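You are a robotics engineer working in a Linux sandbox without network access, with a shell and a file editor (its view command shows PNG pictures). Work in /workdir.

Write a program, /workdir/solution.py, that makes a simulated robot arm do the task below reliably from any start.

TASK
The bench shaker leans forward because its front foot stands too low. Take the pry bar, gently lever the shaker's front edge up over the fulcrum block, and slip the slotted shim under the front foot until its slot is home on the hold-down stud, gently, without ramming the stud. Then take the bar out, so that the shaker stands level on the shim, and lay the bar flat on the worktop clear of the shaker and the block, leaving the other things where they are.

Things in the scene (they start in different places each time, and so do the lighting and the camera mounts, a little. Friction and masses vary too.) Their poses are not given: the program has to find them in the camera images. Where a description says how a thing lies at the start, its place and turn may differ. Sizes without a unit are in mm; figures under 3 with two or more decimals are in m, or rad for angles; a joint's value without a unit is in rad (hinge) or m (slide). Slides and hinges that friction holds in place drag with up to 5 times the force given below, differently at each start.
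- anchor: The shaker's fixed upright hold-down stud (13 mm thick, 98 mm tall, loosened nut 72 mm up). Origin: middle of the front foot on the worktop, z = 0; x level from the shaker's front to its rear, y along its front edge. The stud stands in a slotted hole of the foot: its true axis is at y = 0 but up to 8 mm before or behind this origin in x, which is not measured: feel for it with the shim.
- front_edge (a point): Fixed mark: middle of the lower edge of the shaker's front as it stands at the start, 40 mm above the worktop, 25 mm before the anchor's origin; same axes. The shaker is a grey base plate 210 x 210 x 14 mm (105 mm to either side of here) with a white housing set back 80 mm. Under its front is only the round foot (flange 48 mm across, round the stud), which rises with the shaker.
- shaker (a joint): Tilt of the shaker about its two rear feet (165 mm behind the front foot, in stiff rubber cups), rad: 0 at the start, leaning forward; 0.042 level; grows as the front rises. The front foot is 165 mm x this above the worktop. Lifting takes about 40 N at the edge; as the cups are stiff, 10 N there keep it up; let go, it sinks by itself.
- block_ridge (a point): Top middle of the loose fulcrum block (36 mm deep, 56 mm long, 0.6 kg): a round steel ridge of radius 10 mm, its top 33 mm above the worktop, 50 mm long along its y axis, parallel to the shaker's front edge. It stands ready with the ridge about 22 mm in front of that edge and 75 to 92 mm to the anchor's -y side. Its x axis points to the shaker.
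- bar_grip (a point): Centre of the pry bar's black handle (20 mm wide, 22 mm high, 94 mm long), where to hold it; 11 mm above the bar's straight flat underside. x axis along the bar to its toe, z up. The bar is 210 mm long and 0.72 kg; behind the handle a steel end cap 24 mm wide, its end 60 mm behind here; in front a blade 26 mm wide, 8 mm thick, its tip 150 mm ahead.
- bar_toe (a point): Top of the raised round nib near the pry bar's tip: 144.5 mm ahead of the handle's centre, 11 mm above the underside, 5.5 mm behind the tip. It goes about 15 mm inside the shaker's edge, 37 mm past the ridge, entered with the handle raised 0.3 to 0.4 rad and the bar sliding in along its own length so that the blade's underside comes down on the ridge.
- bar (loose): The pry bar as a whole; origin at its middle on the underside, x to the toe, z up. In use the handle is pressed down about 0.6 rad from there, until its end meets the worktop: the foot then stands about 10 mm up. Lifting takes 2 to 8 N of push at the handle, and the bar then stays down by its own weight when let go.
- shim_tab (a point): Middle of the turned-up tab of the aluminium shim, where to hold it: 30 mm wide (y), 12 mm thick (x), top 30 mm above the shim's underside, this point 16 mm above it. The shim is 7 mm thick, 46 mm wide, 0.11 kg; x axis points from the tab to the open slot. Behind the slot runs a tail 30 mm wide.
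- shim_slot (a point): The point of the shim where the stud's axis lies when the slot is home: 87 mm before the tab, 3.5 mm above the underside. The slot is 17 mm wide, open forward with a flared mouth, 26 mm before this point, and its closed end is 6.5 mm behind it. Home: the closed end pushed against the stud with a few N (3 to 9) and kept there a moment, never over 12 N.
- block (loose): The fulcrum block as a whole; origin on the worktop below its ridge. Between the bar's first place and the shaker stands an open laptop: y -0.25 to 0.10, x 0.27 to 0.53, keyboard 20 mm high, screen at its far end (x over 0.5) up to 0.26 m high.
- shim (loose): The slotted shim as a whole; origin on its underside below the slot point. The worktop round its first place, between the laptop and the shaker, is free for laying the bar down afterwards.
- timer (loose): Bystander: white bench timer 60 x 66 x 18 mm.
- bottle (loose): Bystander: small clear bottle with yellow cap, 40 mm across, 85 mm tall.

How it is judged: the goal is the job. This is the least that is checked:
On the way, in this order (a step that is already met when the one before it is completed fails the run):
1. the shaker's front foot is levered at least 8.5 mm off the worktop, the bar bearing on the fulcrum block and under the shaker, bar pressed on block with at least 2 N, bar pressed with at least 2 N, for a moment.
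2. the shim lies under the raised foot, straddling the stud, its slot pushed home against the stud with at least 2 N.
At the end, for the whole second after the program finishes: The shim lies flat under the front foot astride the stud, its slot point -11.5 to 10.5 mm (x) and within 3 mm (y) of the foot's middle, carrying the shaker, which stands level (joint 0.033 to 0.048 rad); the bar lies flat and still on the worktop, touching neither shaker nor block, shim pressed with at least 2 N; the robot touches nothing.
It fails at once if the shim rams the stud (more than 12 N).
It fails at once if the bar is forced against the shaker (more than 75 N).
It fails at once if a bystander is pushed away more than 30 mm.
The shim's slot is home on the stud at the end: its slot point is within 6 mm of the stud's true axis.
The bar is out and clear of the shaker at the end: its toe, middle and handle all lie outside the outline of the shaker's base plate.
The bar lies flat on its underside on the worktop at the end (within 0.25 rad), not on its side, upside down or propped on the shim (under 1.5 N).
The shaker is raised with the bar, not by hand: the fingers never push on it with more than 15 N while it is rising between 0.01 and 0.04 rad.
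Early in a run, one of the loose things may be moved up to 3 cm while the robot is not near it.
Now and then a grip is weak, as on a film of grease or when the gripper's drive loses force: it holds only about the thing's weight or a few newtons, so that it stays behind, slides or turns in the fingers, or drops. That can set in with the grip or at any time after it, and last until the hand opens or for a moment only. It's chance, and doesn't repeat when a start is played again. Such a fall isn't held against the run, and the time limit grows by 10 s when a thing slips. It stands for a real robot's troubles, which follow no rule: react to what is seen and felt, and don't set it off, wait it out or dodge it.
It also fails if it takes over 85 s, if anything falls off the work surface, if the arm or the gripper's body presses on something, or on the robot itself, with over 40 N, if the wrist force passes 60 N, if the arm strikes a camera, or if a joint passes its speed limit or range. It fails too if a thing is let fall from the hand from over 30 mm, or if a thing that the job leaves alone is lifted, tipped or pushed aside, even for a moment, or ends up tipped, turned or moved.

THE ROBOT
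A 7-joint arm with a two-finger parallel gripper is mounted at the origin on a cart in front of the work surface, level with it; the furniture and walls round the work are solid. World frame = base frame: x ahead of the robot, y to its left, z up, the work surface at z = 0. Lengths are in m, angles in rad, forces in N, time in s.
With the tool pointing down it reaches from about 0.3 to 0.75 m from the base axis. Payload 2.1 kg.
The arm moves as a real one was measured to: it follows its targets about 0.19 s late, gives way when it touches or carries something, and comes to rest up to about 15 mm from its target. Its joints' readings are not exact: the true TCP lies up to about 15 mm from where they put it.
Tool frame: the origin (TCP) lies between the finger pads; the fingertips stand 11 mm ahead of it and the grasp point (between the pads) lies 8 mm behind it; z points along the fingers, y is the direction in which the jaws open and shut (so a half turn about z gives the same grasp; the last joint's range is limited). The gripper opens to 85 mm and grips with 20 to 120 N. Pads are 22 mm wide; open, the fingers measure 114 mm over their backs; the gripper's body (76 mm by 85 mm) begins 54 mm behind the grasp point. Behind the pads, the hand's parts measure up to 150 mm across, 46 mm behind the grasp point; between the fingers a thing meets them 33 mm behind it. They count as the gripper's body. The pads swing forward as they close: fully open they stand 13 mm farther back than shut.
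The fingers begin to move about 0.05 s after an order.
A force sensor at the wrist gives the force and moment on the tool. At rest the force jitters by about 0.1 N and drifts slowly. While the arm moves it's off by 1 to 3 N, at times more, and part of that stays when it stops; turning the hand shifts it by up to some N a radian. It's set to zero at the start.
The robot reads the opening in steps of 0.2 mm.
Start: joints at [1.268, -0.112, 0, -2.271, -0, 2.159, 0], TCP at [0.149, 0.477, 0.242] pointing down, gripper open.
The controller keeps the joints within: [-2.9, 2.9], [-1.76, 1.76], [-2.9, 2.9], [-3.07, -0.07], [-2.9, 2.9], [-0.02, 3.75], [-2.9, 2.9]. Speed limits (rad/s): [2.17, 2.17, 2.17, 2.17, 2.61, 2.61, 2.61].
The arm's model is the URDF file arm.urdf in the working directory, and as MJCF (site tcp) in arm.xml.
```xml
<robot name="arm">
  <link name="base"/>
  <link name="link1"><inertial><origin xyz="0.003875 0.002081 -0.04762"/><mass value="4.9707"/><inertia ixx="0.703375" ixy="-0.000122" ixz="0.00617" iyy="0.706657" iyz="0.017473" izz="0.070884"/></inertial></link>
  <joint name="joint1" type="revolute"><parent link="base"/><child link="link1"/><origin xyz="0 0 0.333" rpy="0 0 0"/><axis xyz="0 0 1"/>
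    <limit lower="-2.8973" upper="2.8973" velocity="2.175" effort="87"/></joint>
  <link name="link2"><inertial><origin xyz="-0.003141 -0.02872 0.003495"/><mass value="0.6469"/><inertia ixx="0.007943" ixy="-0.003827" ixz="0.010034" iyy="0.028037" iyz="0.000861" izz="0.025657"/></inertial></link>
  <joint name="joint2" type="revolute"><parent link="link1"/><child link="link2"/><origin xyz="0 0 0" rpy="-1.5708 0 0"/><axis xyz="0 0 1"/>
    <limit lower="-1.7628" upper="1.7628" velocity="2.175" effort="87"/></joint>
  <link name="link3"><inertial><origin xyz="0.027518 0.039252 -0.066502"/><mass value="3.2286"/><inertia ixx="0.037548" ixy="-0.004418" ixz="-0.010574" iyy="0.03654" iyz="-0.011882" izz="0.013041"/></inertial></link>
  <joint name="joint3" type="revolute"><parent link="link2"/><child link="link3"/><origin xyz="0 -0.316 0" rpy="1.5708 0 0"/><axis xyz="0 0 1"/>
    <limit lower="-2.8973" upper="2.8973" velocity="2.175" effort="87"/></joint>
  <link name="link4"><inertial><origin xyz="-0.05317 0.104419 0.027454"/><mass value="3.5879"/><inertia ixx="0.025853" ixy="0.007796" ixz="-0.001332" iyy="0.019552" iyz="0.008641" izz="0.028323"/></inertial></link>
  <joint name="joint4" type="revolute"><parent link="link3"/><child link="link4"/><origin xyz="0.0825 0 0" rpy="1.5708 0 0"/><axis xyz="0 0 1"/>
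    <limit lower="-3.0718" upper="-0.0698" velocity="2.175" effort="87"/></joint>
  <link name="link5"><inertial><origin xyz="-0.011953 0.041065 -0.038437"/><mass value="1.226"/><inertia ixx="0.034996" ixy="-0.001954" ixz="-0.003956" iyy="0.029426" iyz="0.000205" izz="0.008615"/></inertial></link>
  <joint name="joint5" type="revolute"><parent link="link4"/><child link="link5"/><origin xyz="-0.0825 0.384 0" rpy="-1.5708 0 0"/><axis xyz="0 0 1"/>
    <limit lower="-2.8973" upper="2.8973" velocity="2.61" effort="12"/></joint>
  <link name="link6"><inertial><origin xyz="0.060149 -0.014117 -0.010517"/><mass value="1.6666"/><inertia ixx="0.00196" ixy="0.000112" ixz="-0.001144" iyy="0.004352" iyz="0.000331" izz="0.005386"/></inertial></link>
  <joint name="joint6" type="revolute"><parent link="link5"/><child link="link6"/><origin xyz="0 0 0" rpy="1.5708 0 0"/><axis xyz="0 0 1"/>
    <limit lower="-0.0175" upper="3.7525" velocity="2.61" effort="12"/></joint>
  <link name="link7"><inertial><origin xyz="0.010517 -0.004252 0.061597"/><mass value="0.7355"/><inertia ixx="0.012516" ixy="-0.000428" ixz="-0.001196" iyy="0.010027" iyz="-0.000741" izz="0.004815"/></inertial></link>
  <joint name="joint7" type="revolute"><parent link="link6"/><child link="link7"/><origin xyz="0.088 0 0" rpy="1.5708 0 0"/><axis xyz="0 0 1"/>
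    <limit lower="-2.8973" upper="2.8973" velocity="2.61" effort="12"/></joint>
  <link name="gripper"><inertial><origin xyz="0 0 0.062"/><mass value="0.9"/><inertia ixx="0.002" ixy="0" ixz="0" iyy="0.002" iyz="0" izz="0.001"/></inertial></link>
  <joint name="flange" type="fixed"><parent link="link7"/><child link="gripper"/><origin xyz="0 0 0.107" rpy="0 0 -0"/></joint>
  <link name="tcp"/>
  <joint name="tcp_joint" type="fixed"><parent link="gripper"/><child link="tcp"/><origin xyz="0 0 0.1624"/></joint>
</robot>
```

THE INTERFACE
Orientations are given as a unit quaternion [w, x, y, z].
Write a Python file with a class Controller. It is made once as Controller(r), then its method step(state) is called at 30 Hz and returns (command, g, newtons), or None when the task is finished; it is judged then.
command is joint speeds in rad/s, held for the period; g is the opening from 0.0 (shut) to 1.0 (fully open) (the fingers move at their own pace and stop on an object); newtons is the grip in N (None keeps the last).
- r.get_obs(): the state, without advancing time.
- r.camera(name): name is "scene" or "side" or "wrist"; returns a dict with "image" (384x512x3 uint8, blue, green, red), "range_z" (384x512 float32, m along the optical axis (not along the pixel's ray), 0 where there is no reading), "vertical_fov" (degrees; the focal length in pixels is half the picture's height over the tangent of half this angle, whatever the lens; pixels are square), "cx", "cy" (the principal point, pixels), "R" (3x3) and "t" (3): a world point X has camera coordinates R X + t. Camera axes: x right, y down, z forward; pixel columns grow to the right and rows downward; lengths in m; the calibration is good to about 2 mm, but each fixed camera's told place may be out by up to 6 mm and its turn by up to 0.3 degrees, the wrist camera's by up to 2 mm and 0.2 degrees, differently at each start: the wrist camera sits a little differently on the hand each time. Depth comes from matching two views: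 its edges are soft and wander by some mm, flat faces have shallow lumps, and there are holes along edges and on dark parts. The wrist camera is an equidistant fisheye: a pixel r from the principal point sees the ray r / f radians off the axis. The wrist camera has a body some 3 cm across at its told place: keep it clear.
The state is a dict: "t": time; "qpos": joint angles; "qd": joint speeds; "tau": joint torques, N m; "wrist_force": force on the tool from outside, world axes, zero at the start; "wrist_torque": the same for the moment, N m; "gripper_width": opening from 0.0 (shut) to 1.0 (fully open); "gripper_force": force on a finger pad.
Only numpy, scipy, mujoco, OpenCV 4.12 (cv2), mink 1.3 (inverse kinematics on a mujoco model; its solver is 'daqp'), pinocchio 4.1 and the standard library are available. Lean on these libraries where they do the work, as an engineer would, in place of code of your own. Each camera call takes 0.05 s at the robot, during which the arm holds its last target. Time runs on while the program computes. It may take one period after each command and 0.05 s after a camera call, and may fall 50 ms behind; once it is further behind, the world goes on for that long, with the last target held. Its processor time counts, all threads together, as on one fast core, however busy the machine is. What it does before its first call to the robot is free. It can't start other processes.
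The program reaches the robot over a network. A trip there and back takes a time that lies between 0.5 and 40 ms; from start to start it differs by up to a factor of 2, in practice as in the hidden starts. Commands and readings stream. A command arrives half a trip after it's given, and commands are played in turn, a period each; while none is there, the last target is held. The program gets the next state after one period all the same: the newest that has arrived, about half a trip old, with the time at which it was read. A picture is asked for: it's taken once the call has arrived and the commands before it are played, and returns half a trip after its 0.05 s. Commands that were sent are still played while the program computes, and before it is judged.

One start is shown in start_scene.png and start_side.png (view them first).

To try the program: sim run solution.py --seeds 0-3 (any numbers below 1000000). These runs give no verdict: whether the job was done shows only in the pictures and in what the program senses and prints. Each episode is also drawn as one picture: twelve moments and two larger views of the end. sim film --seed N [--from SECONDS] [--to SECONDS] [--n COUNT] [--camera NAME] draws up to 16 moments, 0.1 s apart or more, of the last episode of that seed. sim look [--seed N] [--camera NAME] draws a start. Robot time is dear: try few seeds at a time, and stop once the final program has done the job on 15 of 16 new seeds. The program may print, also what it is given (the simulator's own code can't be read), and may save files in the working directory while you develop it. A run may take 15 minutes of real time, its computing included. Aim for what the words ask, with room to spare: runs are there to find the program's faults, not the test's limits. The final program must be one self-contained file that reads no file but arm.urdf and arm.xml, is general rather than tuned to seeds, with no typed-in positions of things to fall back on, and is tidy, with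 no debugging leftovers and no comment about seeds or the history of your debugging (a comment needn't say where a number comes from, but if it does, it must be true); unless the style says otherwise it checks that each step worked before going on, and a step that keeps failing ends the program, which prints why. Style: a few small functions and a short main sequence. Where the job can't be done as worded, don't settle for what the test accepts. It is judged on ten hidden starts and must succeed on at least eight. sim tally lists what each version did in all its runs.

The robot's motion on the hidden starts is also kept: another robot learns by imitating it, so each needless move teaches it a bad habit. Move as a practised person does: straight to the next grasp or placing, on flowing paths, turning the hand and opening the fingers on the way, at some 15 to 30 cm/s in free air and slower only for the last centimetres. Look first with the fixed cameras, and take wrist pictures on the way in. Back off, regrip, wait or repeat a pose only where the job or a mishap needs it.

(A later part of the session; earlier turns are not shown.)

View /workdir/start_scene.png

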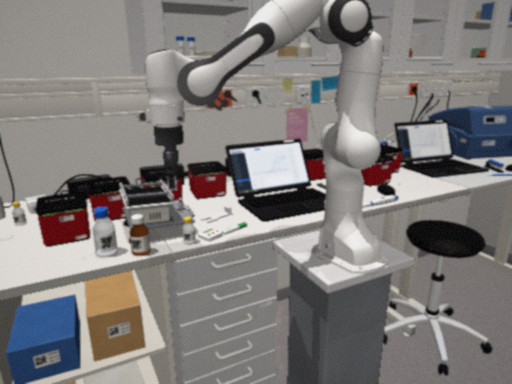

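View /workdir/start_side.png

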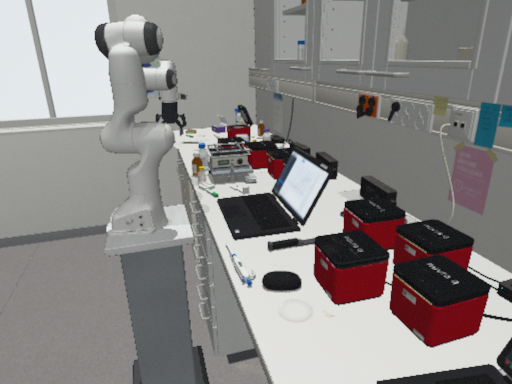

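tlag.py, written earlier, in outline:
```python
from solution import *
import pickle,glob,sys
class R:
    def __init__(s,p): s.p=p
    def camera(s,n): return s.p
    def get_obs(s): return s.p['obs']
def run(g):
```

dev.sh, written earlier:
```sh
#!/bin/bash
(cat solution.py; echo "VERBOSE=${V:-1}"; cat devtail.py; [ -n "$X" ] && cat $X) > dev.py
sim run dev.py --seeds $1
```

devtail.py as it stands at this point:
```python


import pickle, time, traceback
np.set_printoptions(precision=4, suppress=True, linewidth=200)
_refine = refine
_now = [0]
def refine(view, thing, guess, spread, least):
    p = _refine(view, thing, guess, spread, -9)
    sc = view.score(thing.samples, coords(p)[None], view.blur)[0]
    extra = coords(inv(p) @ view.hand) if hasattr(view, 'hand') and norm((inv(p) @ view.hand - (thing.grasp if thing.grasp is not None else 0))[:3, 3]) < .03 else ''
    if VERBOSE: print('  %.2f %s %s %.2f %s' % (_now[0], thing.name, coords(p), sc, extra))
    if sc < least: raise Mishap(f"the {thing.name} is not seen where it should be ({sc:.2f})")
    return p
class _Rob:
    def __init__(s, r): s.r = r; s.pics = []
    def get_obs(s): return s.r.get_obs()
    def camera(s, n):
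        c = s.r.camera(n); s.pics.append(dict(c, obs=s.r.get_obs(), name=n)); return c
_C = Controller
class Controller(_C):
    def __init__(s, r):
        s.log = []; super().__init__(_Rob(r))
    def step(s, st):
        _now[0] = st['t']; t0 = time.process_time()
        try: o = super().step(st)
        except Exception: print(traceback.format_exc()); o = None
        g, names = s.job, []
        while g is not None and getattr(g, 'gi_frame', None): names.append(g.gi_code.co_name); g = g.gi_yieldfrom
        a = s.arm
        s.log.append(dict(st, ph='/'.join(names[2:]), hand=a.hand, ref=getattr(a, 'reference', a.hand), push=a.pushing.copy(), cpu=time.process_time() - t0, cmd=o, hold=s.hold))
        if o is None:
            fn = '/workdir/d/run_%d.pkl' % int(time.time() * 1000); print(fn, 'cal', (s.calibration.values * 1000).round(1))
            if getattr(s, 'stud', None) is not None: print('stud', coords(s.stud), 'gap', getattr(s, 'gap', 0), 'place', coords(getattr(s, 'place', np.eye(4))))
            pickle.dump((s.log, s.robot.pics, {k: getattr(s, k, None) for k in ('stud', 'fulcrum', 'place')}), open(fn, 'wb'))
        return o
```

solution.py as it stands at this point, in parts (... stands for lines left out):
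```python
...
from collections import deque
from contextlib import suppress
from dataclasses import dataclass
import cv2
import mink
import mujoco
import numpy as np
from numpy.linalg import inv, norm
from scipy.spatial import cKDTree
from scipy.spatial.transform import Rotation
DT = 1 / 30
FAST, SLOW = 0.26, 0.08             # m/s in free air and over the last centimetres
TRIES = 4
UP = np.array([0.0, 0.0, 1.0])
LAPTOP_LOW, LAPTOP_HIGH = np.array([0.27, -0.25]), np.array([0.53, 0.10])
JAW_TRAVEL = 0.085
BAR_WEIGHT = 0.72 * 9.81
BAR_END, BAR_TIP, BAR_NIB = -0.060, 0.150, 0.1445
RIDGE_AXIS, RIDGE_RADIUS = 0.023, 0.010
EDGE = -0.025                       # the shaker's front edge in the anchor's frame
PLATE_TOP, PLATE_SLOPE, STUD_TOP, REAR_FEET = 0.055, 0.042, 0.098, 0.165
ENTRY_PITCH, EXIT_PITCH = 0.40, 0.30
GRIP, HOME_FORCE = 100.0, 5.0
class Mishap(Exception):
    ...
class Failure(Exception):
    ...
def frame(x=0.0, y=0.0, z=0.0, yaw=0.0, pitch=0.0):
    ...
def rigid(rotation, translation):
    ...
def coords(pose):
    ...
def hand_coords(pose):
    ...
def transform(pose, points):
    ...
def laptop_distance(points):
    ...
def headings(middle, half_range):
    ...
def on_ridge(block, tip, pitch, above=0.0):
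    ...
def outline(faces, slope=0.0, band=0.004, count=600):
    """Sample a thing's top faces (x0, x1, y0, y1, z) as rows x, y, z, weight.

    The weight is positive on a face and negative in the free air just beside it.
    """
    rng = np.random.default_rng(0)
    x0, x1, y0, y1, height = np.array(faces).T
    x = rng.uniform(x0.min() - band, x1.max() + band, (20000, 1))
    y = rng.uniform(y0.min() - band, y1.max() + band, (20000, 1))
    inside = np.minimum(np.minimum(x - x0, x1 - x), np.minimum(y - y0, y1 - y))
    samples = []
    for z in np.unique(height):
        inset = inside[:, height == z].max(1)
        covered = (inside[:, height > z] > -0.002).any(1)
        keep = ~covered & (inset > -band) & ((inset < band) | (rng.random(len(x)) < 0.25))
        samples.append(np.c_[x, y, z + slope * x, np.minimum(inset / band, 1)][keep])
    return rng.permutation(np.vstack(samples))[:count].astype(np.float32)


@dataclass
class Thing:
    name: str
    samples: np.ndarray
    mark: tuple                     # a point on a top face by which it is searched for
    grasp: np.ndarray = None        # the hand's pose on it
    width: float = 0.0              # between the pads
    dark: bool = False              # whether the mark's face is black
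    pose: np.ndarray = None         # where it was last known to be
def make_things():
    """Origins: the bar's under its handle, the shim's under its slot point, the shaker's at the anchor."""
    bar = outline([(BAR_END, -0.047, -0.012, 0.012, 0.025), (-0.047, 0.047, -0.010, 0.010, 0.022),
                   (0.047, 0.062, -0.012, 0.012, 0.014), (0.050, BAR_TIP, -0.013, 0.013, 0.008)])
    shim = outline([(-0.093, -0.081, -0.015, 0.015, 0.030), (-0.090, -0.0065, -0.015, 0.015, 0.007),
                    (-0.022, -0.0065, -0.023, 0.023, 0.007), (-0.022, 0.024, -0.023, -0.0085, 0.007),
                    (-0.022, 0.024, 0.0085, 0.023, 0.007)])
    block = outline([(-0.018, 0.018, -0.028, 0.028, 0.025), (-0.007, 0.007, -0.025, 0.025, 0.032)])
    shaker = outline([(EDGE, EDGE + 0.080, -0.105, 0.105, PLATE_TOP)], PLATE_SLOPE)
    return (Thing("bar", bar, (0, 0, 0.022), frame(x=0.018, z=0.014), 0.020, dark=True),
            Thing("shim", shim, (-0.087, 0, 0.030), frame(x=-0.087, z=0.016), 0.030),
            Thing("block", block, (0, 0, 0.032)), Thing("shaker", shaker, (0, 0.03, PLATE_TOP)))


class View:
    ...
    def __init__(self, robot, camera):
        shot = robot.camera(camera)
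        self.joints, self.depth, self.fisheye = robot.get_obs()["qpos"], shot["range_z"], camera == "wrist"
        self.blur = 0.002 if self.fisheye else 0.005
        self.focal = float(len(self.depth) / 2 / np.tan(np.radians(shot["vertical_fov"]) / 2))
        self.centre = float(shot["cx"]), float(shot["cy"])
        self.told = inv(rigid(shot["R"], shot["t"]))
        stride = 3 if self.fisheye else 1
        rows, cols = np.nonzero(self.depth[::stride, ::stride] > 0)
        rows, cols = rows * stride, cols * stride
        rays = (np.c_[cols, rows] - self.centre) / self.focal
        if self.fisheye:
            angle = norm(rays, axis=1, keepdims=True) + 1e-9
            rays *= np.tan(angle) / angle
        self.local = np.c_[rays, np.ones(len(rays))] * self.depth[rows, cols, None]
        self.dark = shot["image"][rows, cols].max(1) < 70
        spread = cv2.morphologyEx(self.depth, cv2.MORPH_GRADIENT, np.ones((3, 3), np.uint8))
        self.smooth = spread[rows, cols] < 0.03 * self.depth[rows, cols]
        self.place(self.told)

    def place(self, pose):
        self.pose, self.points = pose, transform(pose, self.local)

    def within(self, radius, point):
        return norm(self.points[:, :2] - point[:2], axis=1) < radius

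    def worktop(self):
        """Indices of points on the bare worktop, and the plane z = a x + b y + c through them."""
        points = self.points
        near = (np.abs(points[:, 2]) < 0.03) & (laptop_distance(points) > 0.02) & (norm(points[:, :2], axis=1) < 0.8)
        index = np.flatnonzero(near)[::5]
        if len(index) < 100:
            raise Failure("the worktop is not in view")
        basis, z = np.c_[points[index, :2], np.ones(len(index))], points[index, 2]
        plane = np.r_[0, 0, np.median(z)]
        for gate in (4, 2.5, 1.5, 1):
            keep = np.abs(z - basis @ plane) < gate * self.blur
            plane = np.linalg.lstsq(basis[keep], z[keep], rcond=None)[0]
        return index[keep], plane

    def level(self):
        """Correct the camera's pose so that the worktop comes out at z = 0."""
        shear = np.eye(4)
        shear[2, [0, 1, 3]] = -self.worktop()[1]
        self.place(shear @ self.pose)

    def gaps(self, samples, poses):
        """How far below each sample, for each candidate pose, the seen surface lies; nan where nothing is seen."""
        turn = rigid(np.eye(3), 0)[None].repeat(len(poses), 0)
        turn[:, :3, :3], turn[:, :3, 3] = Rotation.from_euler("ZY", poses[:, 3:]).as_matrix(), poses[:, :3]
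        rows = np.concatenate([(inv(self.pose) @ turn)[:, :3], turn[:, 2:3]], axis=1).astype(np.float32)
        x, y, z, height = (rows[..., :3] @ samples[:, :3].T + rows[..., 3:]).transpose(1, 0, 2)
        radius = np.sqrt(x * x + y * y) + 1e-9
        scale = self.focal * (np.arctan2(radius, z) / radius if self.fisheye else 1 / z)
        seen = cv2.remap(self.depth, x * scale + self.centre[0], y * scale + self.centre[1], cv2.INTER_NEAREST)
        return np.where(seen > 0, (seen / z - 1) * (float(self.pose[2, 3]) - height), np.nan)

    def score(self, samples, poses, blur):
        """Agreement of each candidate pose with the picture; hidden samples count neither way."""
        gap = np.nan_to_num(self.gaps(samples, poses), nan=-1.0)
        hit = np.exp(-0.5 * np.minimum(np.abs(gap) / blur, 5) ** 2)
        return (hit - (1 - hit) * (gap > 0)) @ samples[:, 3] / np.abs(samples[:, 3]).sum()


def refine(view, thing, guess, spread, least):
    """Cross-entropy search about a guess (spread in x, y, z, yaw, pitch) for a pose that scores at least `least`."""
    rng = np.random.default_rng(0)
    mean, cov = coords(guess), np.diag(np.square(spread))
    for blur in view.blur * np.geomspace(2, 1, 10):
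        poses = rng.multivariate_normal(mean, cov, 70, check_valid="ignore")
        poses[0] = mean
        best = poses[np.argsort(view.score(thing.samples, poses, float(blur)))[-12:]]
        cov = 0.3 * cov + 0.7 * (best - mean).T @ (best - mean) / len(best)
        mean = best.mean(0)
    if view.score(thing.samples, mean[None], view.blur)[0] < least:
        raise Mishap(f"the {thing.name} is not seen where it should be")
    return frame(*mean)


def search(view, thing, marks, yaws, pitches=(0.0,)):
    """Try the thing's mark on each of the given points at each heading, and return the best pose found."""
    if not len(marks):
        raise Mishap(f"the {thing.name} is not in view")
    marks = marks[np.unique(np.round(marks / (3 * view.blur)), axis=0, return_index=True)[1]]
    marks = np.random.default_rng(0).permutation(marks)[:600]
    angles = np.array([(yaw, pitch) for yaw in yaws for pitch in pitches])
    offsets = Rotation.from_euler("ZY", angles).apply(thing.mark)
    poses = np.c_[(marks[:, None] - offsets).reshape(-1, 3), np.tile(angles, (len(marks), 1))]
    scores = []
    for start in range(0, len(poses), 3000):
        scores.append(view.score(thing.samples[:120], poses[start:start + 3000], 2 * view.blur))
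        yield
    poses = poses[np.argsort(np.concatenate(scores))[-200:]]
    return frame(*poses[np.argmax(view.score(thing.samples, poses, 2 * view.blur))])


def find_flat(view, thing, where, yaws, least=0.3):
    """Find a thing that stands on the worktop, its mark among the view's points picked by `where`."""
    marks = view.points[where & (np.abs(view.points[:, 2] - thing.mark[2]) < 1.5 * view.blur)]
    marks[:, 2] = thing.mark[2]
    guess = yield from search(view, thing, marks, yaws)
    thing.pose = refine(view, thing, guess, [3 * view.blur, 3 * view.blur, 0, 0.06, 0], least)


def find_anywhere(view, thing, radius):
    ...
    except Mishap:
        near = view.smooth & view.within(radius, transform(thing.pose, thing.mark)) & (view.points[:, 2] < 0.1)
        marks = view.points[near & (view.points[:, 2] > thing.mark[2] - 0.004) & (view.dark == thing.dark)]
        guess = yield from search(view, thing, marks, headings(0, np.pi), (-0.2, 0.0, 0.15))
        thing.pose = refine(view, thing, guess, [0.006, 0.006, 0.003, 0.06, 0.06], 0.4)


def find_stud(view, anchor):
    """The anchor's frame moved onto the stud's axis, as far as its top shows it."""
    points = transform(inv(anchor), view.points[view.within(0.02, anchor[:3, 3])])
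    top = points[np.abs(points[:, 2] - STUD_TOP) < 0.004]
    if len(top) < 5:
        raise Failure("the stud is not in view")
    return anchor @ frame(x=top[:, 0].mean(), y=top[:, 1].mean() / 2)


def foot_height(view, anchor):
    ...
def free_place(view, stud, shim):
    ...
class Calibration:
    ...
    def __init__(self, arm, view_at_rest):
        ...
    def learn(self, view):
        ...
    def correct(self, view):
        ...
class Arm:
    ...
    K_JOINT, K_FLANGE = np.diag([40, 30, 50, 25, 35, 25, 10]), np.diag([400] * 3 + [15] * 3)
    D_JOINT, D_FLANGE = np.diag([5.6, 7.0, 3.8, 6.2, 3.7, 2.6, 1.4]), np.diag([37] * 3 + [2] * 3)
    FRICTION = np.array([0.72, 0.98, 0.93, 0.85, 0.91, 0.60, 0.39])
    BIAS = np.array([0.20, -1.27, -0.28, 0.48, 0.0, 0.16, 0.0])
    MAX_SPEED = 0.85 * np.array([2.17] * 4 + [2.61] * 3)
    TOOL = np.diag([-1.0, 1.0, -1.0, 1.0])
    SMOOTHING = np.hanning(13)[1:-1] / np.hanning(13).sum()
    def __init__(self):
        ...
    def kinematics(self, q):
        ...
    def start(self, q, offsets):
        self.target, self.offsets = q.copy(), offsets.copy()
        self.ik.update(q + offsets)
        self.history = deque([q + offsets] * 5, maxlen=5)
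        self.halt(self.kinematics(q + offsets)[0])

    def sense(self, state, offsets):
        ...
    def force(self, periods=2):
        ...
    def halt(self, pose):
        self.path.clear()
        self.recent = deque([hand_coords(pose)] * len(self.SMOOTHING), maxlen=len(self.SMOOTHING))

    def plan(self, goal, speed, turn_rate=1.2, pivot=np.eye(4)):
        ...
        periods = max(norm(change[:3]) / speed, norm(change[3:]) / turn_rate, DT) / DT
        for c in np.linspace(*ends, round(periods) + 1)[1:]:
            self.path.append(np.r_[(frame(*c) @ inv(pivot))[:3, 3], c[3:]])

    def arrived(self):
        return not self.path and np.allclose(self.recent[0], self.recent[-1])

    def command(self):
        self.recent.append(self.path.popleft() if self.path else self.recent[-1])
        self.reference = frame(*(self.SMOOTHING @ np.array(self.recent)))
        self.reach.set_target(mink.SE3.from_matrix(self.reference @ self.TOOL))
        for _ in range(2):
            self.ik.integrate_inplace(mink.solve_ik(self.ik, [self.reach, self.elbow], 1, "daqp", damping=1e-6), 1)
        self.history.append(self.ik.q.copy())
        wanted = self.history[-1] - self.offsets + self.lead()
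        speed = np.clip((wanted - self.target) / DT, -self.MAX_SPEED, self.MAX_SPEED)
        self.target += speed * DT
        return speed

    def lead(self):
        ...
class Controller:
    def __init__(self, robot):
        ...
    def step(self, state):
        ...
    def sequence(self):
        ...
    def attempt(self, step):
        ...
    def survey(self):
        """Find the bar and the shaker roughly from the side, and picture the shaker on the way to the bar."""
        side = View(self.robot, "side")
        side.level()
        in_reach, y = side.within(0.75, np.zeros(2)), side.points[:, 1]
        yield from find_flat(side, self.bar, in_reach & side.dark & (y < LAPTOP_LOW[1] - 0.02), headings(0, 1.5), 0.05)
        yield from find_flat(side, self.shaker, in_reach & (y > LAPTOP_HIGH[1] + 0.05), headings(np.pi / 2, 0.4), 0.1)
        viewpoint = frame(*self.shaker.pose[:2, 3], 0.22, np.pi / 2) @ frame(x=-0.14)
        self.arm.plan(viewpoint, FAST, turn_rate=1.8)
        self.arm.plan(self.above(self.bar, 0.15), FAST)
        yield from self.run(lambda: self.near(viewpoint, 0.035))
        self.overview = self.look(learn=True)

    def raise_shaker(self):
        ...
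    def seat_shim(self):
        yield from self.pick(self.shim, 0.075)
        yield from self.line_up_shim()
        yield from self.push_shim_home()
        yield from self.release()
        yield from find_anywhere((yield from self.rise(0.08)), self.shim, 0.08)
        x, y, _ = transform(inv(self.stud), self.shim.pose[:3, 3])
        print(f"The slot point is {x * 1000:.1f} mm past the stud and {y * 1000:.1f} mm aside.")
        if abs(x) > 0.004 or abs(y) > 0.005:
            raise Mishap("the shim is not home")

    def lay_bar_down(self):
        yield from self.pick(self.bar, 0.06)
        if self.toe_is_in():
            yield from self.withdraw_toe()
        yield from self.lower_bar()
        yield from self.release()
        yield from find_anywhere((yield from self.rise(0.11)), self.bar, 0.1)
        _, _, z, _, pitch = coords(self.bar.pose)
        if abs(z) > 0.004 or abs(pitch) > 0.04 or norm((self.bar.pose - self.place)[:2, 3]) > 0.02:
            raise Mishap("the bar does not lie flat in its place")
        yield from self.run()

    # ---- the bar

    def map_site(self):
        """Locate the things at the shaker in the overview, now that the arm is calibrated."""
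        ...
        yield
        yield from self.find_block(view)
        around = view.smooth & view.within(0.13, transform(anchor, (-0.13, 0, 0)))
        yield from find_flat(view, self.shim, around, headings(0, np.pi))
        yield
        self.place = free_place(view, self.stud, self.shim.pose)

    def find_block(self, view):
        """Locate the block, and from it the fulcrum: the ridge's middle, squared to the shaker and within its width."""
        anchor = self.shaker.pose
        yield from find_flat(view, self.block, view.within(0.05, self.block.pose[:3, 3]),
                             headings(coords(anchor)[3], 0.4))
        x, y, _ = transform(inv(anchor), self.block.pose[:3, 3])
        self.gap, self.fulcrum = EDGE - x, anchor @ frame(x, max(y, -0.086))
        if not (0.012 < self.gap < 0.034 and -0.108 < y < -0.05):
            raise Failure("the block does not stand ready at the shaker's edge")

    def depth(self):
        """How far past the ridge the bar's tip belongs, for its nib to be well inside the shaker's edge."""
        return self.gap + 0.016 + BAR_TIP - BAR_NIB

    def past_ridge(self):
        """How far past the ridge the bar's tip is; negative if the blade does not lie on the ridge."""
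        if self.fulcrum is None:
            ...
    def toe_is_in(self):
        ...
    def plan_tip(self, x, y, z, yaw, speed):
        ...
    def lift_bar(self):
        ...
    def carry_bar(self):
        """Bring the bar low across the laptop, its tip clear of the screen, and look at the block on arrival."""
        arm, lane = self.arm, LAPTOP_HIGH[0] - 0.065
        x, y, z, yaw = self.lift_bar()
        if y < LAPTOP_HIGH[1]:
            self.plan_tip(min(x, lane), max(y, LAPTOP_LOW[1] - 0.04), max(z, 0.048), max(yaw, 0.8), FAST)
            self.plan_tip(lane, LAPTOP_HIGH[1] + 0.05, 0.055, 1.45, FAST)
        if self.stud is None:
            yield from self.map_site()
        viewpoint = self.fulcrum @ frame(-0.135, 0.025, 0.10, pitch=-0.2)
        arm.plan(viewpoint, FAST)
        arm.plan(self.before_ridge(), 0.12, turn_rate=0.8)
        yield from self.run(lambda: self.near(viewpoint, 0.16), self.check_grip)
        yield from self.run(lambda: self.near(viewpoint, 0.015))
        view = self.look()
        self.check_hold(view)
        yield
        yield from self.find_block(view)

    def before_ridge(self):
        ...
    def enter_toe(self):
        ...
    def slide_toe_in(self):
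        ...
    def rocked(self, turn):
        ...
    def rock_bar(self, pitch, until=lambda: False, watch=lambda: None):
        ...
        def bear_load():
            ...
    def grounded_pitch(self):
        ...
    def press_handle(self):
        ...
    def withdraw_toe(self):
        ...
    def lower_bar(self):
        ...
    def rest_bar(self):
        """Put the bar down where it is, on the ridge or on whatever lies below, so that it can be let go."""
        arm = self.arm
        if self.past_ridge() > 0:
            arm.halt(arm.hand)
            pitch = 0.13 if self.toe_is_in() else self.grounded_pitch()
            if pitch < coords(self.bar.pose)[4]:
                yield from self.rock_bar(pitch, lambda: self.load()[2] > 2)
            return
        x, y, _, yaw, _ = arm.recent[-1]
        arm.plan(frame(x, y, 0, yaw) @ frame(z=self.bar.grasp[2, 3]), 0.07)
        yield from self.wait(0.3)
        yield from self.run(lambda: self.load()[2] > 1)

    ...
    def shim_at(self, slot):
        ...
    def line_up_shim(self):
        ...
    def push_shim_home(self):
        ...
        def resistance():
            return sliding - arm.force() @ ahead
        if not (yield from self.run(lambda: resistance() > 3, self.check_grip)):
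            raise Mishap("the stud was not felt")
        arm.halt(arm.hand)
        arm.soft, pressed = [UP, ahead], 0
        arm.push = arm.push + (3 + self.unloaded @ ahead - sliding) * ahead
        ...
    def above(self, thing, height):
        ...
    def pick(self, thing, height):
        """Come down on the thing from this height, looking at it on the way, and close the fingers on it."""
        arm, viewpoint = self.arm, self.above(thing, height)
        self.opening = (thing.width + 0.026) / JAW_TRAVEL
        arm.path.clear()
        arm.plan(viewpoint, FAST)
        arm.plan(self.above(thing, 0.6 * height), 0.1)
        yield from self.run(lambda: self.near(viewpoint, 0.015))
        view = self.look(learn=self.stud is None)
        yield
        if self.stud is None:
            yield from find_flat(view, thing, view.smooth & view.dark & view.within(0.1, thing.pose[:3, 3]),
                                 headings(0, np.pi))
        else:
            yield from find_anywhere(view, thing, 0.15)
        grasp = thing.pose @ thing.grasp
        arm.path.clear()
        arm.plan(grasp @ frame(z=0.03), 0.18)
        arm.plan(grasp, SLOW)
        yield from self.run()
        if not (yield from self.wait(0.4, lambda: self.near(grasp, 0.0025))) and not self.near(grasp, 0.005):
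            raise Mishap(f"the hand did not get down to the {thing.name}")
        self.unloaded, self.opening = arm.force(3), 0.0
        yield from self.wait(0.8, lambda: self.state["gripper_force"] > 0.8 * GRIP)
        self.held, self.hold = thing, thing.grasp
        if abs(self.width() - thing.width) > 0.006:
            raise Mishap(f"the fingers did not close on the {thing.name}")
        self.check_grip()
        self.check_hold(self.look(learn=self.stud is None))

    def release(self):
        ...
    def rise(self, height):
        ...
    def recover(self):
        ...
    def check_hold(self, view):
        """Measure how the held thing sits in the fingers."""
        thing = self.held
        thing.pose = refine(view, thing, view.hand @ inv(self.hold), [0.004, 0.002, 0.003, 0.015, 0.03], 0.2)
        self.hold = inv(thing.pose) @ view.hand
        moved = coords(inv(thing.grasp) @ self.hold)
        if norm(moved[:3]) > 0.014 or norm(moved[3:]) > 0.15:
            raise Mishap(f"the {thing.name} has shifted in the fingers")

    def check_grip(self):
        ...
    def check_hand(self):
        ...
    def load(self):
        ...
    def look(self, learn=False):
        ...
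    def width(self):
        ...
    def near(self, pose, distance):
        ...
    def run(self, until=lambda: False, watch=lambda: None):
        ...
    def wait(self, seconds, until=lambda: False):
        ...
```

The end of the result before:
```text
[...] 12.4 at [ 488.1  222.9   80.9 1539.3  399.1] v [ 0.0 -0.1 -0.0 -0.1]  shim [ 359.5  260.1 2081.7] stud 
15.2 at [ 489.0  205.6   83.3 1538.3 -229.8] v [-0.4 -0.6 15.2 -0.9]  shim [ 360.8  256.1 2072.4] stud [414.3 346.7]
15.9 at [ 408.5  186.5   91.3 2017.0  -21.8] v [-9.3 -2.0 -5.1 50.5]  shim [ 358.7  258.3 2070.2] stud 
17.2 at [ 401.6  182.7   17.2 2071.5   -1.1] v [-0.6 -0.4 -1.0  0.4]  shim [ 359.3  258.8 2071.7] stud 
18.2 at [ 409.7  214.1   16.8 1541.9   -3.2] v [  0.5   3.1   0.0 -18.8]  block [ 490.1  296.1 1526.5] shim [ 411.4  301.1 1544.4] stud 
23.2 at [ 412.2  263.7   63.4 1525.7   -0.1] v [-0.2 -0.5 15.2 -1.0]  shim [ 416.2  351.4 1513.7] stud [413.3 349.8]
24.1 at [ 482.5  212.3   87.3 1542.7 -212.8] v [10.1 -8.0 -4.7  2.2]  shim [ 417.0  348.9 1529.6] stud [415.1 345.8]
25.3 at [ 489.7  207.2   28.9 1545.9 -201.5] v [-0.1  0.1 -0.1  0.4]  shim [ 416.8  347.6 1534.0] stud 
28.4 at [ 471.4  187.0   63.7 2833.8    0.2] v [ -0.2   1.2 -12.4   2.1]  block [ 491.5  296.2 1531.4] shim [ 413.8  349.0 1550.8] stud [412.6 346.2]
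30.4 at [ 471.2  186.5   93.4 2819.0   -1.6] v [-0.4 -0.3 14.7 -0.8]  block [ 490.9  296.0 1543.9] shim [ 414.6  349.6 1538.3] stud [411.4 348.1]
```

```bash
cd /workdir; cat > tba.py <<'E'
from tlag import *
def slopes(v,local):
    pts=transform(v.told,local);hand,J=arm.kinematics(v.joints);o=[]
    for e in np.eye(3):
        up=e@v.told[:3,:3]
        o.append(np.c_[e@J[:3]+np.cross(pts-hand[:3,3],e)@J[3:],np.tile(up,(len(local),1)),np.cross(local,up),local@up])
    return pts,o
for f in sorted(glob.glob('d/ex1*')):
    log,pics=pickle.load(open(f,'rb'));pp={p['tag']:p for p in pics[2:]}
    c=Calibration(arm,View(R(pp['s']),'wrist'));V={}
    for t in pp:
        if t=='g':continue
        v=V[t]=View(R(pp[t]),'wrist');c.correct(v);c.learn(v)
    print('plane',c.values*1000)
    rows=[];tags=[]
    for t,v in V.items():
        c.correct(v)
        for i,th in enumerate((block,shim,bar)):
            k=v.smooth&(v.within(.15,np.array([.45,.3])) if th is not bar else v.dark&(v.points[:,1]<-.27))
            if th is bar and t[1:] not in('5','6'): continue
            if run(find_flat(v,th,k,headings(1.57,.8) if th is not bar else headings(0,1),.55)):
                loc=transform(inv(v.pose),transform(th.pose,[[-.04 if th is shim else 0,0,.01]]));p,o=slopes(v,loc)
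                pc=transform(v.pose,loc)[0]
                for a in(0,1): rows.append(np.r_[o[a][0],-np.eye(6)[2*i+a],-(pc[a]-o[a][0]@c.values)]);tags.append(t+th.name[:2]+'xy'[a])
    rows=np.array(rows);A,b=rows[:,:-1],rows[:,-1]
    for w in(1e-2,1/.0005**2):
        N=w*A.T@A+1e-9*np.eye(20);M=w*A.T@b;N[:14,:14]+=c.normal;M[:14]+=c.moment;x=np.linalg.solve(N,M);r=(A@x-b)*1000
        print(x[:14]*1000,r.std(),[(t,round(float(e),1)) for t,e in zip(tags,r) if abs(e)>1.3])
E
python tba.py
```

```text
plane [  0.0   5.5   1.1 -16.6  25.8   4.2  10.6  -0.4   1.0  -0.7  -0.4   1.7   0.7   1.0]
[ -0.0   5.5   1.1 -16.6  25.8   4.2  10.6  -0.4   1.0  -0.7  -0.4   1.7   0.7   1.0] 2.055807935866646 [('sshx', -3.4), ('sshy', 3.3), ('m0shy', 1.9), ('m2bly', 1.5), ('r2bly', 1.8), ('r2shy', 2.0), ('r3blx', -1.5), ('r3bly', -2.1), ('m4shy', -2.6), ('r4shy', -3.7), ('m5bax', 6.2), ('m5bay', 3.2), ('r5bax', -6.2), ('r5bay', -3.2)]
[-25.0   7.6   2.3  -4.1  26.3  -6.6   6.9  -2.5  -1.0  -0.1  -0.3   1.6   2.4   7.8] 1.6463125306733355 [('r3bly', -1.5), ('r4shy', -1.6), ('m5bax', 6.2), ('m5bay', 2.8), ('r5bax', -6.2), ('r5bay', -2.8)]
plane [  0.0   6.1   1.0 -13.7  25.6   2.0   9.5  -0.1   0.7  -0.7  -0.0  -0.1   0.1  -4.9]
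[ -0.0   6.1   1.0 -13.7  25.6   2.0   9.5  -0.1   0.7  -0.7  -0.0  -0.1   0.1  -4.9] 0.8263579017916324 [('sshy', 2.7), ('m2bly', 1.6), ('m4shy', -2.5)]
[-14.2   7.7   2.0  -3.5  25.7  -6.9   5.9  -0.3  -1.2  -0.3   0.2  -0.1   0.4   1.1] 0.44721515302961073 [('m4shy', -1.5)]
plane [  0.0   5.8   0.6 -13.8  25.5   2.0   7.1  -0.5   0.2  -1.4  -0.9  -2.5  -0.4  -6.8]
[ -0.0   5.8   0.6 -13.8  25.5   2.0   7.1  -0.5   0.2  -1.4  -0.9  -2.5  -0.4  -6.8] 3.9728549561285282 [('sshx', -9.7), ('sshy', -21.1), ('m0shy', 2.8), ('r0shx', 1.3), ('r0shy', 2.7), ('m1shx', 1.3), ('m1shy', 2.5), ('r1shx', 1.6), ('r1shy', 1.9), ('m2shy', 3.6), ('r2bly', 1.7), ('r2shx', 2.2), ('r2shy', 3.8), ('m3shy', 2.8), ('m5bax', 1.5), ('m5bay', 1.6)]
[-39.7  11.6  -3.7  -8.4  25.1   5.5 -15.8  -3.4   4.4   0.1  -2.0  -4.2   0.3  -8.2] 1.4761237451917035 [('sshy', -5.8), ('m0shx', 4.4), ('m0shy', 2.1), ('r0shy', 1.5), ('r3shx', -1.3), ('m5bax', 3.2), ('r5bax', -1.4), ('m6bax', -1.3)]
```

```bash
cd /workdir; python - <<'E'
s=open('solution.py').read()
def rep(a,b,n=1):
    global s
    assert s.count(a)>=1,a
    s=s.replace(a,b)
a=s.index("    def score(self");b=s.index("def search(")
s=s[:a]+'''    def evidence(self, samples, poses, blur):
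        """For each candidate pose and sample: +1 if a surface is seen there, -1 if free air is, 0 if it is hidden."""
        gap = np.nan_to_num(self.gaps(samples, poses), nan=-1.0)
        hit = np.exp(-0.5 * np.minimum(np.abs(gap) / float(blur), 5) ** 2)
        return hit - (1 - hit) * (gap > 0)

    def score(self, samples, poses, blur):
        return self.evidence(samples, poses, blur) @ samples[:, 3]

    def agreement(self, samples, pose):
        """The share, from -1 to 1, of the seen samples that fit the pose; low if too few of them are seen."""
        evidence, weight = self.evidence(samples, coords(pose)[None], self.blur)[0], samples[:, 3]
        return evidence @ weight / max(np.abs(evidence * weight).sum(), 0.3 * np.abs(weight).sum())


def refine(view, thing, guess, spread, least=0.6):
    """Cross-entropy search about a guess (spread in x, y, z, yaw, pitch), with sweeps along the thing's length."""
    rng = np.random.default_rng(0)
    mean, cov = coords(guess), np.diag(np.square(spread))
    for stage, blur in enumerate(view.blur * np.geomspace(2, 1, 10)):
        poses = rng.multivariate_normal(mean, cov, 70, check_valid="ignore")
        poses[0] = mean
        best = poses[np.argsort(view.score(thing.samples, poses, blur))[-12:]]
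        cov = 0.3 * cov + 0.7 * (best - mean).T @ (best - mean) / len(best)
        mean = best.mean(0)
        if stage in (3, 6):
            poses = mean + np.outer(np.linspace(-0.025, 0.025, 51), np.r_[frame(*mean)[:3, 0], 0, 0])
            mean = poses[np.argmax(view.score(thing.samples, poses, blur))]
    if view.agreement(thing.samples, frame(*mean)) < least:
        raise Mishap(f"the {thing.name} is not seen where it should be")
    return frame(*mean)


'''+s[b:]
a=s.index("def find_flat(");b=s.index("def find_stud")
s=s[:a]+'''def find_flat(view, thing, where, yaws, least=0.6):
    """Find a thing that stands on the worktop, its mark among the view's points picked by `where`."""
    marks = view.points[where & (np.abs(view.points[:, 2] - thing.mark[2]) < 1.5 * view.blur)]
    marks[:, 2] = thing.mark[2]
    guess = yield from search(view, thing, marks, yaws)
    thing.pose = refine(view, thing, guess, [3 * view.blur, 3 * view.blur, 0, 0.06, 0], least)


def find_anywhere(view, thing):
    """Find a loose thing round its last known place, be it flat, propped up or on top of something."""
    try:
        thing.pose = refine(view, thing, thing.pose, [0.005, 0.005, 0.002, 0.04, 0.03], 0.8)
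    except Mishap:
        z = view.points[:, 2]
        near = view.smooth & view.within(0.14, transform(thing.pose, thing.mark)) & (z > 0.017) & (z < 0.08)
        marks = view.points[near & view.narrow()]
        guess = yield from search(view, thing, marks, headings(0, np.pi), (-0.18, -0.06, 0.0, 0.1))
        thing.pose = refine(view, thing, guess, [0.006, 0.006, 0.003, 0.06, 0.05], 0.65)


'''+s[b:]
rep('''        self.dark = shot["image"][rows, cols].max(1) < 70
''','''        self.pixels, self.brightness = (rows, cols), shot["image"][rows, cols].max(1)
''')
rep('''    def worktop(self):''','''    def narrow(self):
        """Which points lie on something slender that stands well above its surroundings."""
        return cv2.morphologyEx(self.depth, cv2.MORPH_BLACKHAT, np.ones((61, 61), np.uint8))[self.pixels] > 0.015

    def worktop(self):''')
rep('''    def level(self):
        """Correct the camera's pose so that the worktop comes out at z = 0."""
        shear = np.eye(4)
        shear[2, [0, 1, 3]] = -self.worktop()[1]
''','''    def level(self, plane):
        """Correct the camera's pose so that the plane comes out at z = 0."""
        shear = np.eye(4)
        shear[2, [0, 1, 3]] = -plane
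''')
rep('''        side.level()
''','''        worktop, plane = side.worktop()
        side.level(plane)
        dark = side.brightness < 0.4 * np.median(side.brightness[worktop])
''')
rep("in_reach & side.dark & (y < LAPTOP_LOW[1] - 0.02), headings(0, 1.5), 0.05)","in_reach & dark & (y < LAPTOP_LOW[1] - 0.02), headings(0, 1.5), 0)")
rep("headings(np.pi / 2, 0.4), 0.1)","headings(np.pi / 2, 0.4), 0)")
rep("    dark: bool = False              # whether the mark's face is black\n","");rep(", dark=True","")
rep("self.shim, 0.08)\n","self.shim)\n")
rep('''        yield from find_anywhere((yield from self.rise(0.11)), self.bar, 0.1)
''','''        view = yield from self.rise(0.11)
        yield from find_anywhere(view, self.bar)
''')
rep('''in its place")
        yield from self.run()
''','''in its place")
        yield from self.run()
        tilt = foot_height(view, self.shaker.pose) / REAR_FEET
        print(f"The shaker's tilt is {tilt:.3f} rad.")
        if abs(tilt - PLATE_SLOPE) > 0.009:
            raise Failure("the shaker does not stand level")
''')
a=s.index("        yield from self.run(lambda: self.near(viewpoint, 0.015))\n        view = self.look(learn");b=s.index("        grasp = thing.pose @ thing.grasp")
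s=s[:a]+'''        first = self.stud is None
        yield from self.run(lambda: self.near(viewpoint, 0.13 if first else 0.02))
        view = self.look(learn=first)
        yield
        yield from find_anywhere(view, thing)
'''+s[b:]
rep("self.check_hold(self.look(learn=self.stud is None))","self.check_hold(self.look(learn=first))")
rep("[0.004, 0.002, 0.003, 0.015, 0.03], 0.2)","[0.003, 0.003, 0.003, 0.015, 0.03])")
rep('''        self.recent = deque([hand_coords(pose)] * len(self.SMOOTHING), maxlen=len(self.SMOOTHING))
''','''        self.recent = deque([hand_coords(pose)] * len(self.SMOOTHING), maxlen=len(self.SMOOTHING))
        self.history = deque([self.solve(frame(*self.recent[0]))] * 5, maxlen=5)
''')
rep("        self.history = deque([q + offsets] * 5, maxlen=5)\n","")
a=s.index("    def command(self):");b=s.index("        wanted = ")
s=s[:a]+'''    def solve(self, pose):
        self.reference = pose
        self.reach.set_target(mink.SE3.from_matrix(pose @ self.TOOL))
        for _ in range(2):
            self.ik.integrate_inplace(mink.solve_ik(self.ik, [self.reach, self.elbow], 1, "daqp", damping=1e-6), 1)
        return self.ik.q.copy()

    def command(self):
        self.recent.append(self.path.popleft() if self.path else self.recent[-1])
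        self.history.append(self.solve(frame(*(self.SMOOTHING @ np.array(self.recent)))))
'''+s[b:]
rep('''        arm.halt(arm.hand)
        arm.soft, pressed = [UP, ahead], 0
        arm.push = arm.push + (3 + self.unloaded @ ahead - sliding) * ahead
''','''        arm.halt(arm.reference)
        arm.soft, pressed = [UP, ahead], 0
''')
rep("self.gap + 0.016 +","self.gap + 0.017 +")
rep("frame(-0.135, 0.025, 0.10, pitch=-0.2)","frame(-0.128, 0.022, 0.105, pitch=-0.13)")
a=s.index("    def find_block(self");b=s.index("    def depth(self")
s=s[:a]+'''    def find_block(self, view):
        """Locate the block, and from it the fulcrum: the ridge's middle, squared to the shaker and within its width."""
        anchor, before = self.shaker.pose, self.block.pose
        yield from find_flat(view, self.block, view.within(0.05, before[:3, 3]), headings(coords(anchor)[3], 0.4))
        if self.fulcrum is not None and norm((self.block.pose - before)[:2, 3]) < 0.008:
            self.block.pose = before        # it has not moved, and the view from above is the more exact
        x, y, _ = transform(inv(anchor), self.block.pose[:3, 3])
        self.gap, self.fulcrum = EDGE - x, anchor @ frame(x, max(y, -0.086))
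        if not (0.012 < self.gap < 0.034 and -0.108 < y < -0.05):
            raise Failure("the block does not stand ready at the shaker's edge")

'''+s[b:]
open('solution.py','w').write(s)
s=open('devtail.py').read()
s=s.replace("spread, least):","spread, least=.6):").replace("sc = view.score(thing.samples, coords(p)[None], view.blur)[0]","sc = view.agreement(thing.samples, p)")
open('devtail.py','w').write(s)
E
./dev.sh 1-4
```

```text
seed 1: ran (32.41 s, 0.07 s of it while the program computed)
  peaks (forces smoothed over 0.04 s; joint_speed as a share of its limit): {'wrist_N': 9.28, 'joint_speed': 0.76}
  printed:
      0.23 bar [ 0.3849 -0.3619  0.      0.3205  0.    ] 0.65 
      0.26 shaker [0.46   0.4072 0.     1.6923 0.    ] 0.77 
      4.19 bar [ 0.3729 -0.3759 -0.0012  0.31   -0.0095] 0.97 
      5.99 bar [ 0.3674 -0.3758 -0.0008  0.3192 -0.0058] 0.99 [ 0.0216 -0.0014  0.0176 -0.0095 -0.006 ]
      6.09 shaker [0.4462 0.4013 0.     1.6177 0.    ] 0.92 
      6.16 block [0.5225 0.3592 0.     1.6353 0.    ] 0.82 
      6.19 shim [0.3755 0.2725 0.     1.8063 0.    ] 0.96 
      9.59 bar [ 0.5033  0.199   0.0844  1.6126 -0.113 ] 0.98 [ 0.0224 -0.0014  0.0176 -0.0054 -0.0029]
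      9.72 block [0.5215 0.3572 0.     1.6064 0.    ] 0.92 
      12.03 bar [0.5254 0.2658 0.0724 1.6123 0.3913] 0.98 [ 0.021  -0.0021  0.0174 -0.0008  0.0012]
    The foot is up 10.8 mm.
      15.82 shim [ 0.3739  0.2703 -0.0004  1.8121  0.0001] 0.97 
      16.99 shim [0.3743 0.2715 0.0001 1.7859 0.0015] 0.95 [-0.088  -0.0031  0.0172  0.0269 -0.002 ]
      18.52 shim [ 0.4456  0.3495 -0.0001  1.628  -0.0002] 0.95 [-0.0882 -0.0025  0.0172  0.0175 -0.0009]
      23.96 shim [ 0.4457  0.3998 -0.0004  1.6177  0.0031] 0.96 
    The slot point is 0.8 mm past the stud and -0.3 mm aside.
      24.62 bar [ 0.5266  0.2603  0.0126  1.6165 -0.2006] 0.97 
      25.73 bar [ 0.5257  0.2593  0.0122  1.6142 -0.201 ] 0.98 [ 0.019  -0.0016  0.0153  0.0016  0.0007]
      28.93 bar [0.5049 0.1789 0.0493 2.8171 0.0014] 0.97 [ 0.0188 -0.0018  0.0152  0.0053 -0.0021]
      30.82 bar [ 0.5053  0.1807 -0.0005  2.8195 -0.0023] 0.97 
    The shaker's tilt is 0.039 rad.
    Done: the shaker stands level on the shim and the bar is laid down.
    /workdir/d/run_1799225486970.pkl cal [  0.    6.3   2.3 -10.6  25.4  -0.4  -0.5  -0.3  -0.1  -0.5  -0.1  -0.7  -0.1  -2.5]
    stud [ 0.4455  0.399   0.      1.6177 -0.    ] gap 0.020676189456771375 place [ 0.5057  0.1816  0.      2.8177 -0.    ]
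seed 2: ran (31.61 s)
  peaks (forces smoothed over 0.04 s; joint_speed as a share of its limit): {'wrist_N': 9.23, 'joint_speed': 0.76}
  printed:
      0.16 bar [ 0.422  -0.3735  0.      0.36    0.    ] 0.71 
      0.19 shaker [0.4245 0.401  0.     1.4232 0.    ] 0.70 
      4.12 bar [ 0.42   -0.3718 -0.0009  0.3302 -0.0085] 0.97 
      5.85 bar [ 0.4173 -0.3704 -0.0004  0.3332 -0.0023] 0.98 [ 0.0221 -0.0003  0.016   0.0002 -0.0098]
      5.95 shaker [0.4243 0.3854 0.     1.5329 0.    ] 0.94 
      6.02 block [0.5102 0.3371 0.     1.4832 0.    ] 0.82 
      6.05 shim [0.3718 0.3639 0.     2.1467 0.    ] 0.94 
      9.32 bar [ 0.4789  0.1795  0.0859  1.5263 -0.1067] 0.97 [ 0.0213 -0.0003  0.016   0.0003 -0.0088]
      9.45 block [0.5082 0.3348 0.     1.5006 0.    ] 0.93 
      11.75 bar [0.5043 0.2418 0.0731 1.5277 0.3904] 0.97 [ 0.0212 -0.0003  0.0161  0.0049 -0.0037]
    The foot is up 10.5 mm.
      15.41 shim [ 0.3734  0.3621 -0.0008  2.1435  0.0011] 0.96 
      16.54 shim [ 0.3737  0.3638 -0.0001  2.1231  0.    ] 0.94 [-0.0885 -0.0015  0.0169  0.0134  0.0008]
      18.00 shim [ 0.4203  0.3395 -0.0002  1.5409 -0.002 ] 0.94 [-0.0885 -0.0014  0.017   0.0186  0.0032]
      23.20 shim [ 0.4244  0.389  -0.0001  1.5252 -0.0052] 0.99 
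    The slot point is 1.9 mm past the stud and -0.7 mm aside.
      23.90 bar [ 0.5052  0.2367  0.0122  1.5385 -0.2007] 0.97 
      24.93 bar [ 0.5048  0.2367  0.0118  1.5349 -0.2031] 0.98 [ 0.0182 -0.0003  0.0152  0.0032  0.0029]
      28.10 bar [0.4665 0.1941 0.0488 2.7309 0.0037] 0.98 [ 0.019  -0.0002  0.0153  0.0061 -0.0016]
      30.03 bar [ 0.4649  0.1963 -0.0008  2.7341 -0.005 ] 0.97 
    The shaker's tilt is 0.038 rad.
    Done: the shaker stands level on the shim and the bar is laid down.
    /workdir/d/run_1799225499445.pkl cal [  0.    3.8   2.  -10.6  25.5  -3.3  -1.7  -0.3  -0.2   0.2  -0.8  -2.5  -0.6  -5.7]
    stud [ 0.4236  0.3871  0.      1.5329 -0.    ] gap 0.020089763129207037 place [ 0.4664  0.1974  0.      2.7329 -0.    ]
seed 3: ran (34.72 s, 0.07 s of it while the program computed)
  peaks (forces smoothed over 0.04 s; joint_speed as a share of its limit): {'wrist_N': 10.55, 'joint_speed': 0.76}
  printed:
      0.23 bar [ 0.3647 -0.4184  0.      0.2265  0.    ] 0.67 
      0.26 shaker [0.4285 0.3907 0.     1.4454 0.    ] 0.77 
      4.32 bar [ 0.3462 -0.409  -0.0008  0.2692 -0.0067] 0.97 
      6.02 bar [ 0.3451 -0.41   -0.0004  0.2797 -0.0024] 0.98 [ 0.0196  0.0006  0.0152 -0.0088 -0.0057]
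      6.11 shaker [0.4283 0.3836 0.     1.5922 0.    ] 0.91 
      6.17 block [0.508  0.3367 0.     1.5804 0.    ] 0.77 
      6.21 shim [0.3803 0.308  0.     1.9083 0.    ] 0.93 
      9.54 bar [ 0.4873  0.1801  0.0867  1.5871 -0.1125] 0.97 [ 0.0195  0.0004  0.0153 -0.0049 -0.0034]
      9.68 block [0.5095 0.3347 0.     1.629  0.    ] 0.91 
      12.07 bar [0.5097 0.2444 0.0718 1.5936 0.3928] 0.97 [ 0.0195  0.0007  0.0153 -0.0065 -0.0004]
    The foot is up 10.9 mm.
      15.63 shim [ 0.3798  0.3053 -0.0006  1.913   0.0019] 0.96 
      16.73 shim [ 0.379   0.3068 -0.0001  1.912   0.0002] 0.94 [-0.0888 -0.0014  0.0172 -0.0035  0.0013]
      17.50 shim [ 0.4249  0.3281  0.      1.6083 -0.0017] 0.95 [-0.0889 -0.0012  0.0171 -0.0077  0.0036]
    17.8 s, seat_shim: the grip is weak
      19.09 shim [ 0.4306  0.3373 -0.0004  1.5737  0.0006] 0.96 
      20.29 shim [ 0.4313  0.3378 -0.0001  1.5594  0.0017] 0.95 [-0.0875 -0.0013  0.0169  0.013  -0.0026]
      20.69 shim [ 0.4289  0.3333 -0.      1.5832 -0.0005] 0.95 [-0.0879 -0.0013  0.0169  0.0122 -0.0025]
      26.35 shim [ 0.4278  0.3778  0.0001  1.5966 -0.0079] 0.96 
    The slot point is 0.9 mm past the stud and -0.6 mm aside.
      27.02 bar [ 0.5099  0.2395  0.0128  1.5906 -0.2024] 0.97 
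      28.08 bar [ 0.5103  0.2387  0.0123  1.5973 -0.2023] 0.98 [ 0.0191  0.0005  0.015  -0.0064  0.0005]
      31.24 bar [0.4805 0.1878 0.0493 2.7879 0.0013] 0.98 [ 0.0188  0.0005  0.015  -0.0025 -0.0016]
      33.14 bar [ 0.4813  0.1876 -0.0008  2.7875 -0.0039] 0.97 
    The shaker's tilt is 0.038 rad.
    Done: the shaker stands level on the shim and the bar is laid down.
    /workdir/d/run_1799225497731.pkl cal [  0.    3.9   2.4 -14.9  25.2   1.7   0.4  -0.2  -0.2   0.3  -0.2   0.    0.1  -4. ]
    stud [ 0.4272  0.3768  0.      1.5922 -0.    ] gap 0.02356181872282994 place [ 0.4812  0.1899  0.      2.7922 -0.    ]
seed 4: ran (34.78 s, 0.07 s of it while the program computed)
  peaks (forces smoothed over 0.04 s; joint_speed as a share of its limit): {'wrist_N': 8.67, 'joint_speed': 0.75}
  printed:
      0.22 bar [ 0.3827 -0.3684  0.      0.0029  0.    ] 0.58 
      0.25 shaker [0.4241 0.3744 0.     1.5392 0.    ] 0.76 
      4.08 bar [ 0.3222 -0.3716 -0.0045 -0.0138  0.0347] 0.32 
      4.28 bar [ 0.3761 -0.3408 -0.0009 -0.0183 -0.0086] 0.95 
      5.95 bar [ 0.3767 -0.3391 -0.0004 -0.0154 -0.003 ] 0.98 [ 0.0195  0.0002  0.0155  0.001  -0.0092]
      6.05 shaker [0.4267 0.3774 0.     1.5489 0.    ] 0.89 
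      6.12 block [0.4975 0.3291 0.     1.5339 0.    ] 0.80 
      6.15 shim [0.3144 0.3497 0.     2.2338 0.    ] 0.96 
      9.65 bar [ 0.4712  0.1721  0.0843  1.5366 -0.1357] 0.98 [0.0205 0.0001 0.0169 0.0041 0.0202]
      9.78 block [0.4988 0.3274 0.     1.5894 0.    ] 0.90 
      12.14 bar [0.4956 0.2368 0.0712 1.5606 0.3861] 0.97 [ 0.0187  0.0005  0.0172 -0.0067  0.0298]
    The foot is up 11.5 mm.
      15.88 shim [ 0.3147  0.3491 -0.0008  2.222  -0.0003] 0.96 
      16.98 shim [ 0.3149  0.3503 -0.0003  2.2056 -0.0003] 0.96 [-0.0878 -0.0015  0.0171  0.0147 -0.0006]
    17.3 s, seat_shim: the grip is weak
      18.79 shim [ 0.3142  0.3289 -0.0006  2.2112  0.0004] 0.97 
      19.96 shim [ 0.3152  0.3295 -0.0005  2.1889  0.0026] 0.95 [-0.0876 -0.0018  0.0172  0.0253 -0.0016]
      21.16 shim [ 0.4202  0.3332 -0.0002  1.5654 -0.0005] 0.96 [-0.0875 -0.0016  0.0173  0.0205 -0.0005]
      26.36 shim [ 0.4248  0.3831 -0.0002  1.5643 -0.0029] 0.99 
    The slot point is 2.4 mm past the stud and 0.2 mm aside.
      27.02 bar [ 0.4959  0.2325  0.0127  1.5579 -0.2062] 0.97 
      28.05 bar [ 0.4965  0.2316  0.0122  1.566  -0.2064] 0.97 [ 0.0191  0.0006  0.0151 -0.0081  0.0006]
      31.32 bar [0.5034 0.2296 0.0501 2.8493 0.0069] 0.98 [ 0.0198  0.0007  0.0147 -0.0007 -0.0066]
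      33.22 bar [ 0.4989  0.2303 -0.0004  2.8449 -0.0017] 0.97 
    The shaker's tilt is 0.040 rad.
    Done: the shaker stands level on the shim and the bar is laid down.
    /workdir/d/run_1799225501825.pkl cal [  0.   -1.7   2.  -15.5  25.7  -4.5  -1.1  -0.2  -0.2   0.3   0.2   0.1   0.1  -5.5]
    stud [ 0.4249  0.3808  0.      1.5489 -0.    ] gap 0.02176574787251242 place [ 0.5017  0.231   0.      2.8489 -0.    ]
seed 1 drawn, picture: /workdir/pics/film_13_1.png
seed 2 drawn, picture: /workdir/pics/film_13_2.png
seed 3 drawn, picture: /workdir/pics/film_13_3.png
seed 4 drawn, picture: /workdir/pics/film_13_4.png
4 run
```

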